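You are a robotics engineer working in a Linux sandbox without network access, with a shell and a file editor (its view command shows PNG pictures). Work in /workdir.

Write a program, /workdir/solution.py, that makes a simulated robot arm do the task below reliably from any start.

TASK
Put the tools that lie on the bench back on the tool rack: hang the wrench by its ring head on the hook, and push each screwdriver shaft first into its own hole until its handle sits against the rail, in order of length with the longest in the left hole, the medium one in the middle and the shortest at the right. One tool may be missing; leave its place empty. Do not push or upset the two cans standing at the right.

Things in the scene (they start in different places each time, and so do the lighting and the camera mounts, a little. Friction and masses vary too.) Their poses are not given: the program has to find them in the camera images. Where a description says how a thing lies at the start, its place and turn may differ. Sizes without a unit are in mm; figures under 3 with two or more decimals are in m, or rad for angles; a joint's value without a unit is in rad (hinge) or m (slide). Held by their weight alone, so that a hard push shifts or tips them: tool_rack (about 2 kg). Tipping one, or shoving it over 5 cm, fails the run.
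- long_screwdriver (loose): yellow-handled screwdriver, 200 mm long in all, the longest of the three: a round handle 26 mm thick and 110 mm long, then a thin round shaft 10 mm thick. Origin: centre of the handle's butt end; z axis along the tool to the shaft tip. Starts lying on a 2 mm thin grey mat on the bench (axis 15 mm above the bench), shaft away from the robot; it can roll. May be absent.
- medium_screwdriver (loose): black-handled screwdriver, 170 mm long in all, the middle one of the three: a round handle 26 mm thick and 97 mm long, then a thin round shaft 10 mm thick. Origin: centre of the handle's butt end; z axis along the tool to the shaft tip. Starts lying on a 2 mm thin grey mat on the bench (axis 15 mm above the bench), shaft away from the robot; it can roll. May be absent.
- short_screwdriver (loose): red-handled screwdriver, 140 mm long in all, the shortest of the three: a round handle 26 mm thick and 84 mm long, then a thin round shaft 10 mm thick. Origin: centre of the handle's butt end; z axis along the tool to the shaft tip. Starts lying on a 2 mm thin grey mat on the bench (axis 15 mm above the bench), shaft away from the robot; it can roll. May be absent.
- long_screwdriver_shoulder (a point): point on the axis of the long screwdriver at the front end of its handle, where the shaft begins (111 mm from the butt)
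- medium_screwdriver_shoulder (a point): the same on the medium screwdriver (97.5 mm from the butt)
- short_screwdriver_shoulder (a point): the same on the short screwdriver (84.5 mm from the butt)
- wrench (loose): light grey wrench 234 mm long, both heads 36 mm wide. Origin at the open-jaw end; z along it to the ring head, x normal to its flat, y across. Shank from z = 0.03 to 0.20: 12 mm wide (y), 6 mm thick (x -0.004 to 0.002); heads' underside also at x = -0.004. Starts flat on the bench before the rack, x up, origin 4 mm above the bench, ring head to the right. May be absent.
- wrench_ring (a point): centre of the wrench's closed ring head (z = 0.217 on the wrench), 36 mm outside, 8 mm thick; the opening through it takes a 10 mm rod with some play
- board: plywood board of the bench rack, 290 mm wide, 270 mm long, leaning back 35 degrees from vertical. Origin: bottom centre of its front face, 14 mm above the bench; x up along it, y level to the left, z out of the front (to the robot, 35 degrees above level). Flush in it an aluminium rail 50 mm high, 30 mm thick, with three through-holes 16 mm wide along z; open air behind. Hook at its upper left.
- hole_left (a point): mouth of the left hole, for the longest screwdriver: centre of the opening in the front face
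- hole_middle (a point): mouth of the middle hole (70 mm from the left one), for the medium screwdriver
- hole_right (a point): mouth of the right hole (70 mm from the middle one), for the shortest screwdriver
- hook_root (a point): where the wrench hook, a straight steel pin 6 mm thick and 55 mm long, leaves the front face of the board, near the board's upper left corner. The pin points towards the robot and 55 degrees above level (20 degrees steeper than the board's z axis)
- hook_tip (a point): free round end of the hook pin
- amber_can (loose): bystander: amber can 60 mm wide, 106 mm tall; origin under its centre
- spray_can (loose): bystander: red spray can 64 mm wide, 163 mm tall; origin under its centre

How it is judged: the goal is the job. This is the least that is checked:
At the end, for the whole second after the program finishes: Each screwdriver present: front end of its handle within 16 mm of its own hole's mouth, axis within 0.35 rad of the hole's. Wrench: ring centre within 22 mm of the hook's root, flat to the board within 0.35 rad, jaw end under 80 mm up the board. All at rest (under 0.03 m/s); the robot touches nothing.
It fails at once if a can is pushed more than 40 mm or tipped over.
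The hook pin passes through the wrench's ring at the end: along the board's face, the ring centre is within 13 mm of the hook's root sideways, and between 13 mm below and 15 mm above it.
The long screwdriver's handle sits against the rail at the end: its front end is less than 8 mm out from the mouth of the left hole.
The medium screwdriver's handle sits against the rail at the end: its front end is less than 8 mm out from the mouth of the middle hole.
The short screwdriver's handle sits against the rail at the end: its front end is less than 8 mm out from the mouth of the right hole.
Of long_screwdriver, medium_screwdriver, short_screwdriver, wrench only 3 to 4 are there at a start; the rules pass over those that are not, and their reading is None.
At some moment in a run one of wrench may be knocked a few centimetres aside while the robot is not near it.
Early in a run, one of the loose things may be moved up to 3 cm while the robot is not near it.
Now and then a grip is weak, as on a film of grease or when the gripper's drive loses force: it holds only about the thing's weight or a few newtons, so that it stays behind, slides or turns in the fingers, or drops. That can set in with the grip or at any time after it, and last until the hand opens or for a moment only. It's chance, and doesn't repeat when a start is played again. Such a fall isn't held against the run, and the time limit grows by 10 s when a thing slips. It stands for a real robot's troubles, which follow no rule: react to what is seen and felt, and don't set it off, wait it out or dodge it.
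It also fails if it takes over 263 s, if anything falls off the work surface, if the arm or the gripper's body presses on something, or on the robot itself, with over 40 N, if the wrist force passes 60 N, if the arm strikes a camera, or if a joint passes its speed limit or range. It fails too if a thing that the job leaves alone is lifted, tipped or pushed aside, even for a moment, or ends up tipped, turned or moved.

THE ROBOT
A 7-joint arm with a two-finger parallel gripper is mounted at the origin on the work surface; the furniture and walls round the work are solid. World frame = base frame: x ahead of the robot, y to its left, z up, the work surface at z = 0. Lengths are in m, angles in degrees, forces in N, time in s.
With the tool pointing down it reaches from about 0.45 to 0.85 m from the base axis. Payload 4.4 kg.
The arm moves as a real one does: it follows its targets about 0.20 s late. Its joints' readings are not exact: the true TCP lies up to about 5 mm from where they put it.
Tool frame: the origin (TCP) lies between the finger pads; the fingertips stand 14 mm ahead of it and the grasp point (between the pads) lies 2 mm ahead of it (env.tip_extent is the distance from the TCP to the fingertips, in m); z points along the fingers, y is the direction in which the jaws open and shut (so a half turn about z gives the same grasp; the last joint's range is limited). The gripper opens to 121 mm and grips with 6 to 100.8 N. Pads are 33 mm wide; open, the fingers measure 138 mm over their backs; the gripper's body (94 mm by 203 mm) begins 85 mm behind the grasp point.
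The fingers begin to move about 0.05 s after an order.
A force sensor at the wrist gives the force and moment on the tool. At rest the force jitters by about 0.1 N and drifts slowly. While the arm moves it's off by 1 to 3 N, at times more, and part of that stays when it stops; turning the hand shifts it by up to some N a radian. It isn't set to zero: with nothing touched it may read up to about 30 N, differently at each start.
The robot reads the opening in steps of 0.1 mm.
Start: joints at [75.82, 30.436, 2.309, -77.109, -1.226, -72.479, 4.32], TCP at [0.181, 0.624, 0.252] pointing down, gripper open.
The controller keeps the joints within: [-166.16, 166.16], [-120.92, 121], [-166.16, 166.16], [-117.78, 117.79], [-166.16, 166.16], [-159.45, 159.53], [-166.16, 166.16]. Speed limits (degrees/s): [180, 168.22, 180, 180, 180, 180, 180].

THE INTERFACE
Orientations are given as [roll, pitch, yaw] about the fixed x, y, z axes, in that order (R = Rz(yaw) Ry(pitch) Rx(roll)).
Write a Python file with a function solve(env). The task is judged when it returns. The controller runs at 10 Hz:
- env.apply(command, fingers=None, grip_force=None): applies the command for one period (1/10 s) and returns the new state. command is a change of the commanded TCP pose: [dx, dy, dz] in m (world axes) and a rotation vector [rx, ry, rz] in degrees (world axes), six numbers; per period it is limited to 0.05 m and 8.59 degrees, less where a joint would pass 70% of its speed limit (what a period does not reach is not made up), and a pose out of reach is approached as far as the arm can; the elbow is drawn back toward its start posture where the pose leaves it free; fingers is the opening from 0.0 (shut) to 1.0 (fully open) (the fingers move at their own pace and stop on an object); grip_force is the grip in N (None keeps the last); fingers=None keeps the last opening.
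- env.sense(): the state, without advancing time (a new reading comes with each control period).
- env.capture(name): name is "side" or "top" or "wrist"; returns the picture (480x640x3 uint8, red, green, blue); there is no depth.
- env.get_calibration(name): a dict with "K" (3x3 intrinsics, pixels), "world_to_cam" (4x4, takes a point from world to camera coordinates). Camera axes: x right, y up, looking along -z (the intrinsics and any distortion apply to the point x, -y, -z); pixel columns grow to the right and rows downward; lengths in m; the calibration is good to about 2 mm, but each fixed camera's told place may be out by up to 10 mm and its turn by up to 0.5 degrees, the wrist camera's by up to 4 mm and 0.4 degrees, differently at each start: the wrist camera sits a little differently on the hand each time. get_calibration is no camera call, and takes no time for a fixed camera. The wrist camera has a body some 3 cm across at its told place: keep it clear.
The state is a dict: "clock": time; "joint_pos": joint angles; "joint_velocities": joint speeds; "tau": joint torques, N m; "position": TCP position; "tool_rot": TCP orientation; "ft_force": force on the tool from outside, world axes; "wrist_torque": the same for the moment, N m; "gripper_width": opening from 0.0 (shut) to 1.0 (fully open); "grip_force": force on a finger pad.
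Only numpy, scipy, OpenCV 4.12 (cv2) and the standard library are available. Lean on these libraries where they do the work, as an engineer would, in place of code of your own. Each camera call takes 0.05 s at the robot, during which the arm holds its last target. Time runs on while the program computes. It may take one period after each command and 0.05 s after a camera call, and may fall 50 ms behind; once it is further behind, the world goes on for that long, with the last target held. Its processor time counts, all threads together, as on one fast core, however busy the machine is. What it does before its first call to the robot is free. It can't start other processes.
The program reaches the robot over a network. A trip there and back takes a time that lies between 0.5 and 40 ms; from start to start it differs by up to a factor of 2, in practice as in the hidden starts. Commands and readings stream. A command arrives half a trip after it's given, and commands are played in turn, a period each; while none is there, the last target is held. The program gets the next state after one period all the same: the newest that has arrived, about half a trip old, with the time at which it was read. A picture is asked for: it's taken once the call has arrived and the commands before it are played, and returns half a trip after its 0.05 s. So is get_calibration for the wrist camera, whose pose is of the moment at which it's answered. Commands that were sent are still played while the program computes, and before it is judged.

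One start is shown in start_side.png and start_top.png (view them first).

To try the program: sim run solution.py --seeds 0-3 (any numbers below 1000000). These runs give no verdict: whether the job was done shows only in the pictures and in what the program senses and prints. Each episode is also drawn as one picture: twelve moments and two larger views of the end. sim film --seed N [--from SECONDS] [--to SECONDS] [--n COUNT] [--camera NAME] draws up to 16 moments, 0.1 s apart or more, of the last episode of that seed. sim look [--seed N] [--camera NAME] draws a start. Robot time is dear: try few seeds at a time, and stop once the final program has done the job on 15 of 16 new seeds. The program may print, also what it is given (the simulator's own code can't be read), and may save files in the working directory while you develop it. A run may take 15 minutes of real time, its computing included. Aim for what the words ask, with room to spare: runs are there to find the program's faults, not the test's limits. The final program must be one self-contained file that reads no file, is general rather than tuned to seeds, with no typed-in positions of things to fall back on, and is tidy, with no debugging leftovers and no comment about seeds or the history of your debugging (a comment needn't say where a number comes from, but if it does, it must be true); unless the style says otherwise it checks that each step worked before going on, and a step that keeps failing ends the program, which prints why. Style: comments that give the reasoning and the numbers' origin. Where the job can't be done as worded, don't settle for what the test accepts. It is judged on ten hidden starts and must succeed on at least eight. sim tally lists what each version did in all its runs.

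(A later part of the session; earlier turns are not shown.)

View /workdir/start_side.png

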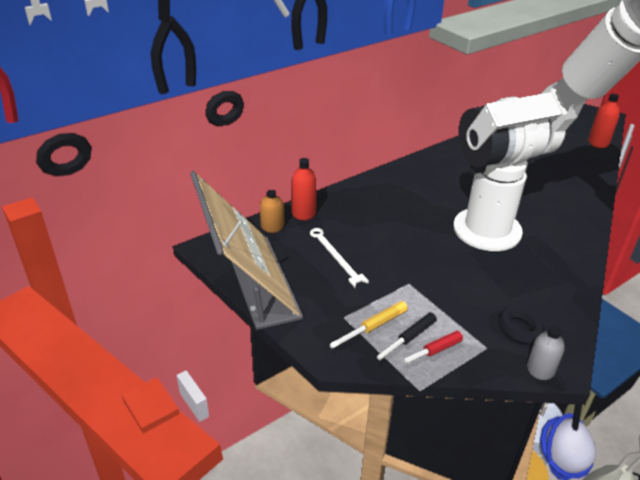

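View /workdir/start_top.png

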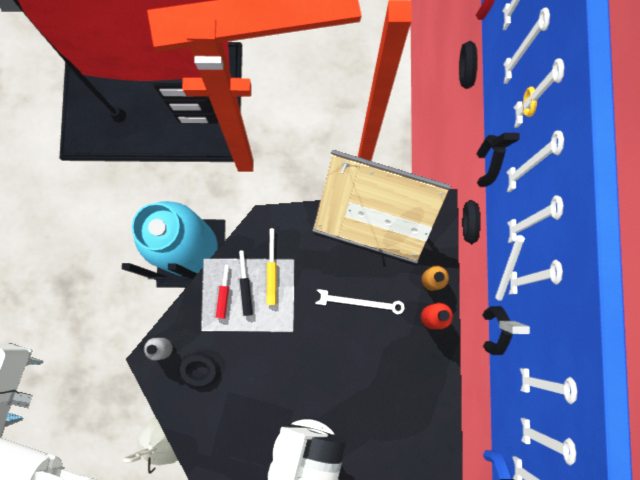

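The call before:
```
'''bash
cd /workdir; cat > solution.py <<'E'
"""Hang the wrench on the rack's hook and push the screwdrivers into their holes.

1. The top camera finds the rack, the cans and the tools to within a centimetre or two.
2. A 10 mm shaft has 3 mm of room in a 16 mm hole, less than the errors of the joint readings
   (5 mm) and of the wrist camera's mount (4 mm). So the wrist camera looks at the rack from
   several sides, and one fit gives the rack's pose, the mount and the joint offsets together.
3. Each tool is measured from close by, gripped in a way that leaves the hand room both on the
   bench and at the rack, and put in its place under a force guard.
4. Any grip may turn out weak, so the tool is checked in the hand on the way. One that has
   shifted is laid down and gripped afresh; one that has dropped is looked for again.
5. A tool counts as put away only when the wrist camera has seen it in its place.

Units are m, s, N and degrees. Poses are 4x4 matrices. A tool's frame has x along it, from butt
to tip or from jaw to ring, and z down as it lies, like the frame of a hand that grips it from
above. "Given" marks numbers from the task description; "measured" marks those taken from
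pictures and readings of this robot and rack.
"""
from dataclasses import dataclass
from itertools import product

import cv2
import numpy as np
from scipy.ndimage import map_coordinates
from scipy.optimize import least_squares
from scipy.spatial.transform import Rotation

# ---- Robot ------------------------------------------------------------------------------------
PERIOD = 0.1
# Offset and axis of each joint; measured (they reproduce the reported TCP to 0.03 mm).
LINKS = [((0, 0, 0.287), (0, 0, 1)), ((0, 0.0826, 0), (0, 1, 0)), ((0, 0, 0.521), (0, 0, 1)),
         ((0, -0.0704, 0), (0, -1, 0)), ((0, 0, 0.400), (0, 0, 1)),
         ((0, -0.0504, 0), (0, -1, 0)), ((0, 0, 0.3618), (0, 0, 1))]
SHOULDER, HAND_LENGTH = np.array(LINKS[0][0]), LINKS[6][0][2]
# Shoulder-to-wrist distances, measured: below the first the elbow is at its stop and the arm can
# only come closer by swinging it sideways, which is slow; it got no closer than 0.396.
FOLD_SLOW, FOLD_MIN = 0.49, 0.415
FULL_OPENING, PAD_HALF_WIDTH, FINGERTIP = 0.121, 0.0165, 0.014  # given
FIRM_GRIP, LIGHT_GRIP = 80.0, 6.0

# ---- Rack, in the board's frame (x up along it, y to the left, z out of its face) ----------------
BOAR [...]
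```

View /workdir/dev/m.png

```text
   climb (array([  0.4966,  -0.0738, 234.856 ]), np.float32(0.98035043))
   climb (array([ 0.4659,  0.1832, 27.216 ]), np.float32(0.8490763))
   climb (array([0.4781, 0.0784, 8.456 ]), np.float32(0.90688056))
   climb (array([0.4312, 0.2486, 1.4   ]), np.float32(0.8227298))
pics/look_1.png 0.57 [  0.5653  -0.1413 -24.8871] -0.39582512388894536 [ 0.4041 -0.3187  0.125   0.2188  0.375   0.125   0.3905 -0.1967  0.163   0.4016  0.3601  0.125   0.3359  0.0624  0.125   0.5271 -0.2521  0.125
  0.4756  0.0607  0.125 ] ['wrench', 'long screwdriver', 'short screwdriver', 'medium screwdriver']
   climb (array([  0.4071,  -0.1141, 265.36  ]), np.float32(0.97937256))
   climb (array([  0.5089,   0.247 , 357.616 ]), np.float32(0.81666034))
   climb (array([ 0.4908,  0.1563, 12.76  ]), np.float32(0.84114784))
   climb (array([ 0.2626,  0.3913, 86.784 ]), np.float32(0.3002734))
pics/look_2.png 0.47 [ 0.5906 -0.0832 -8.6132] -0.3796137049646459 [ 0.4602 -0.2969  0.125   0.3306 -0.2559  0.163   0.2585  0.4189  0.125   0.422   0.381   0.125   0.5013  0.0839  0.125   0.3586  0.2677  0.125
  0.3636  0.0828  0.125   0.6183  0.0331  0.125   0.5843 -0.199   0.125 ] ['wrench', 'long screwdriver', 'short screwdriver']
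   climb (array([  0.4313,  -0.1776, 238.36  ]), np.float32(0.981941))
   climb (array([  0.4949,   0.1576, 347.288 ]), np.float32(0.90299463))
   climb (array([  0.46  ,   0.2488, 355.36  ]), np.float32(0.8081847))
   climb (array([  0.46 ,   0.299, 247.024]), np.float32(0.4122137))
pics/look_3.png 0.53 [  0.5701  -0.1232 -21.4549] -0.3934382811808344 [ 0.4628 -0.3149  0.125   0.2517 -0.1999  0.163   0.4885  0.071   0.125   0.351   0.2498  0.125   0.4042  0.3678  0.125   0.356   0.0676  0.125
  0.5401 -0.2318  0.125   0.5117  0.3145  0.125   0.6209 -0.0212  0.125 ] ['wrench', 'long screwdriver', 'short screwdriver', 'medium screwdriver']
   climb (array([ 0.514 ,  0.0765, 11.984 ]), np.float32(0.24467205))
   climb (array([0.5036, 0.0852, 3.056 ]), np.float32(0.91207737))
   climb (array([0.4704, 0.2279, 1.36  ]), np.float32(0.7751001))
   climb (array([0.4685, 0.1711, 8.24  ]), np.float32(0.8428063))
pics/look_4.png 0.45 [  0.562   -0.1323 -14.4995] -0.3924884445214472 [ 0.2411  0.3682  0.125   0.4782 -0.3229  0.125   0.3331 -0.2884  0.163   0.3535  0.0625  0.125   0.351   0.2473  0.125   0.4143  0.3579  0.125
  0.6026 -0.0237  0.125   0.5453 -0.2473  0.125   0.491   0.0659  0.125 ] ['long screwdriver', 'short screwdriver', 'medium screwdriver']
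   climb (array([  0.4157,  -0.1197, 274.144 ]), np.float32(0.98087174))
   climb (array([0.417 , 0.2705, 4.    ]), np.float32(0.7498099))
   climb (array([0.4251, 0.1929, 7.24  ]), np.float32(0.69790053))
   climb (array([  0.4508,   0.1007, 345.528 ]), np.float32(0.89906734))
pics/look_5.png 0.5 [  0.5672  -0.105  -21.8954] -0.38992654416320865 [ 0.4295 -0.2989  0.125   0.2411  0.3832  0.125   0.3257 -0.2783  0.163   0.3788  0.3772  0.125   0.3159  0.2643  0.125   0.3208  0.08    0.125
  0.5323 -0.2162  0.125   0.3661  0.0778  0.125   0.4577  0.1346  0.125 ] ['wrench', 'long screwdriver', 'short screwdriver', 'medium screwdriver']
   climb (array([  0.4544,  -0.1016, 280.784 ]), np.float32(0.9804233))
   climb (array([0.4673, 0.2013, 6.72  ]), np.float32(0.8404982))
   climb (array([  0.4816,   0.1223, 353.568 ]), np.float32(0.8932775))
   climb (array([0.4514, 0.2561, 7.64  ]), np.float32(0.82771707))
pics/look_6.png 0.55 [  0.5772  -0.0978 -19.059 ] -0.3858663450484042 [ 0.4092 -0.2857  0.125   0.2188  0.3525  0.125   0.3257 -0.3008  0.163   0.3385  0.2546  0.125   0.3435  0.07    0.125   0.5505 -0.2088  0.125
  0.394   0.37    0.125   0.4756  0.0734  0.125 ] ['wrench', 'long screwdriver', 'short screwdriver', 'medium screwdriver']
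   climb (array([  0.3895,  -0.1364, 262.216 ]), np.float32(0.98106813))
   climb (array([0.4844, 0.0979, 0.52  ]), np.float32(0.91297966))
   climb (array([  0.4175,   0.2227, 353.856 ]), np.float32(0.6816343))
   climb (array([0.441 , 0.1678, 6.88  ]), np.float32(0.85075617))
start_top.png 0.58 [  0.5413  -0.1507 -17.3428] -0.4007798247984721 [ 0.45   -0.3325  0.125   0.3505 -0.3213  0.163   0.2709  0.3715  0.125   0.3359  0.247   0.125   0.4016  0.3576  0.125   0.3359  0.0598  0.125
  0.5869 -0.0418  0.125   0.5168 -0.2648  0.125   0.4731  0.0606  0.125 ] ['wrench', 'long screwdriver', 'short screwdriver', 'medium screwdriver']
   climb (array([ 0.4973, -0.0699, 56.144 ]), np.float32(0.39310053))
wrench 0.22058963775634766
   climb (array([ 0.4587,  0.1787, 27.144 ]), np.float32(0.83156806))
long screwdriver 0.1280970573425293
   climb (array([0.4711, 0.0748, 8.36  ]), np.float32(0.8928171))
short screwdriver 0.13530302047729492
   climb (array([  0.5574,   0.0284, 237.8   ]), np.float32(0.22885133))
medium screwdriver 0.13980674743652344
   climb (array([  0.4919,  -0.0747, 235.856 ]), np.float32(0.968238))
wrench 0.1769406795501709
   climb (array([  0.288 ,   0.1859, 324.048 ]), np.float32(0.061681148))
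long screwdriver 0.11617898941040039
   climb (array([ 0.407 , -0.1676, 35.872 ]), np.float32(0.17373273))
short screwdriver 0.06666946411132812
   climb (array([ 0.4418, -0.1839, 73.432 ]), np.float32(0.2236116))
medium screwdriver 0.10242128372192383
```

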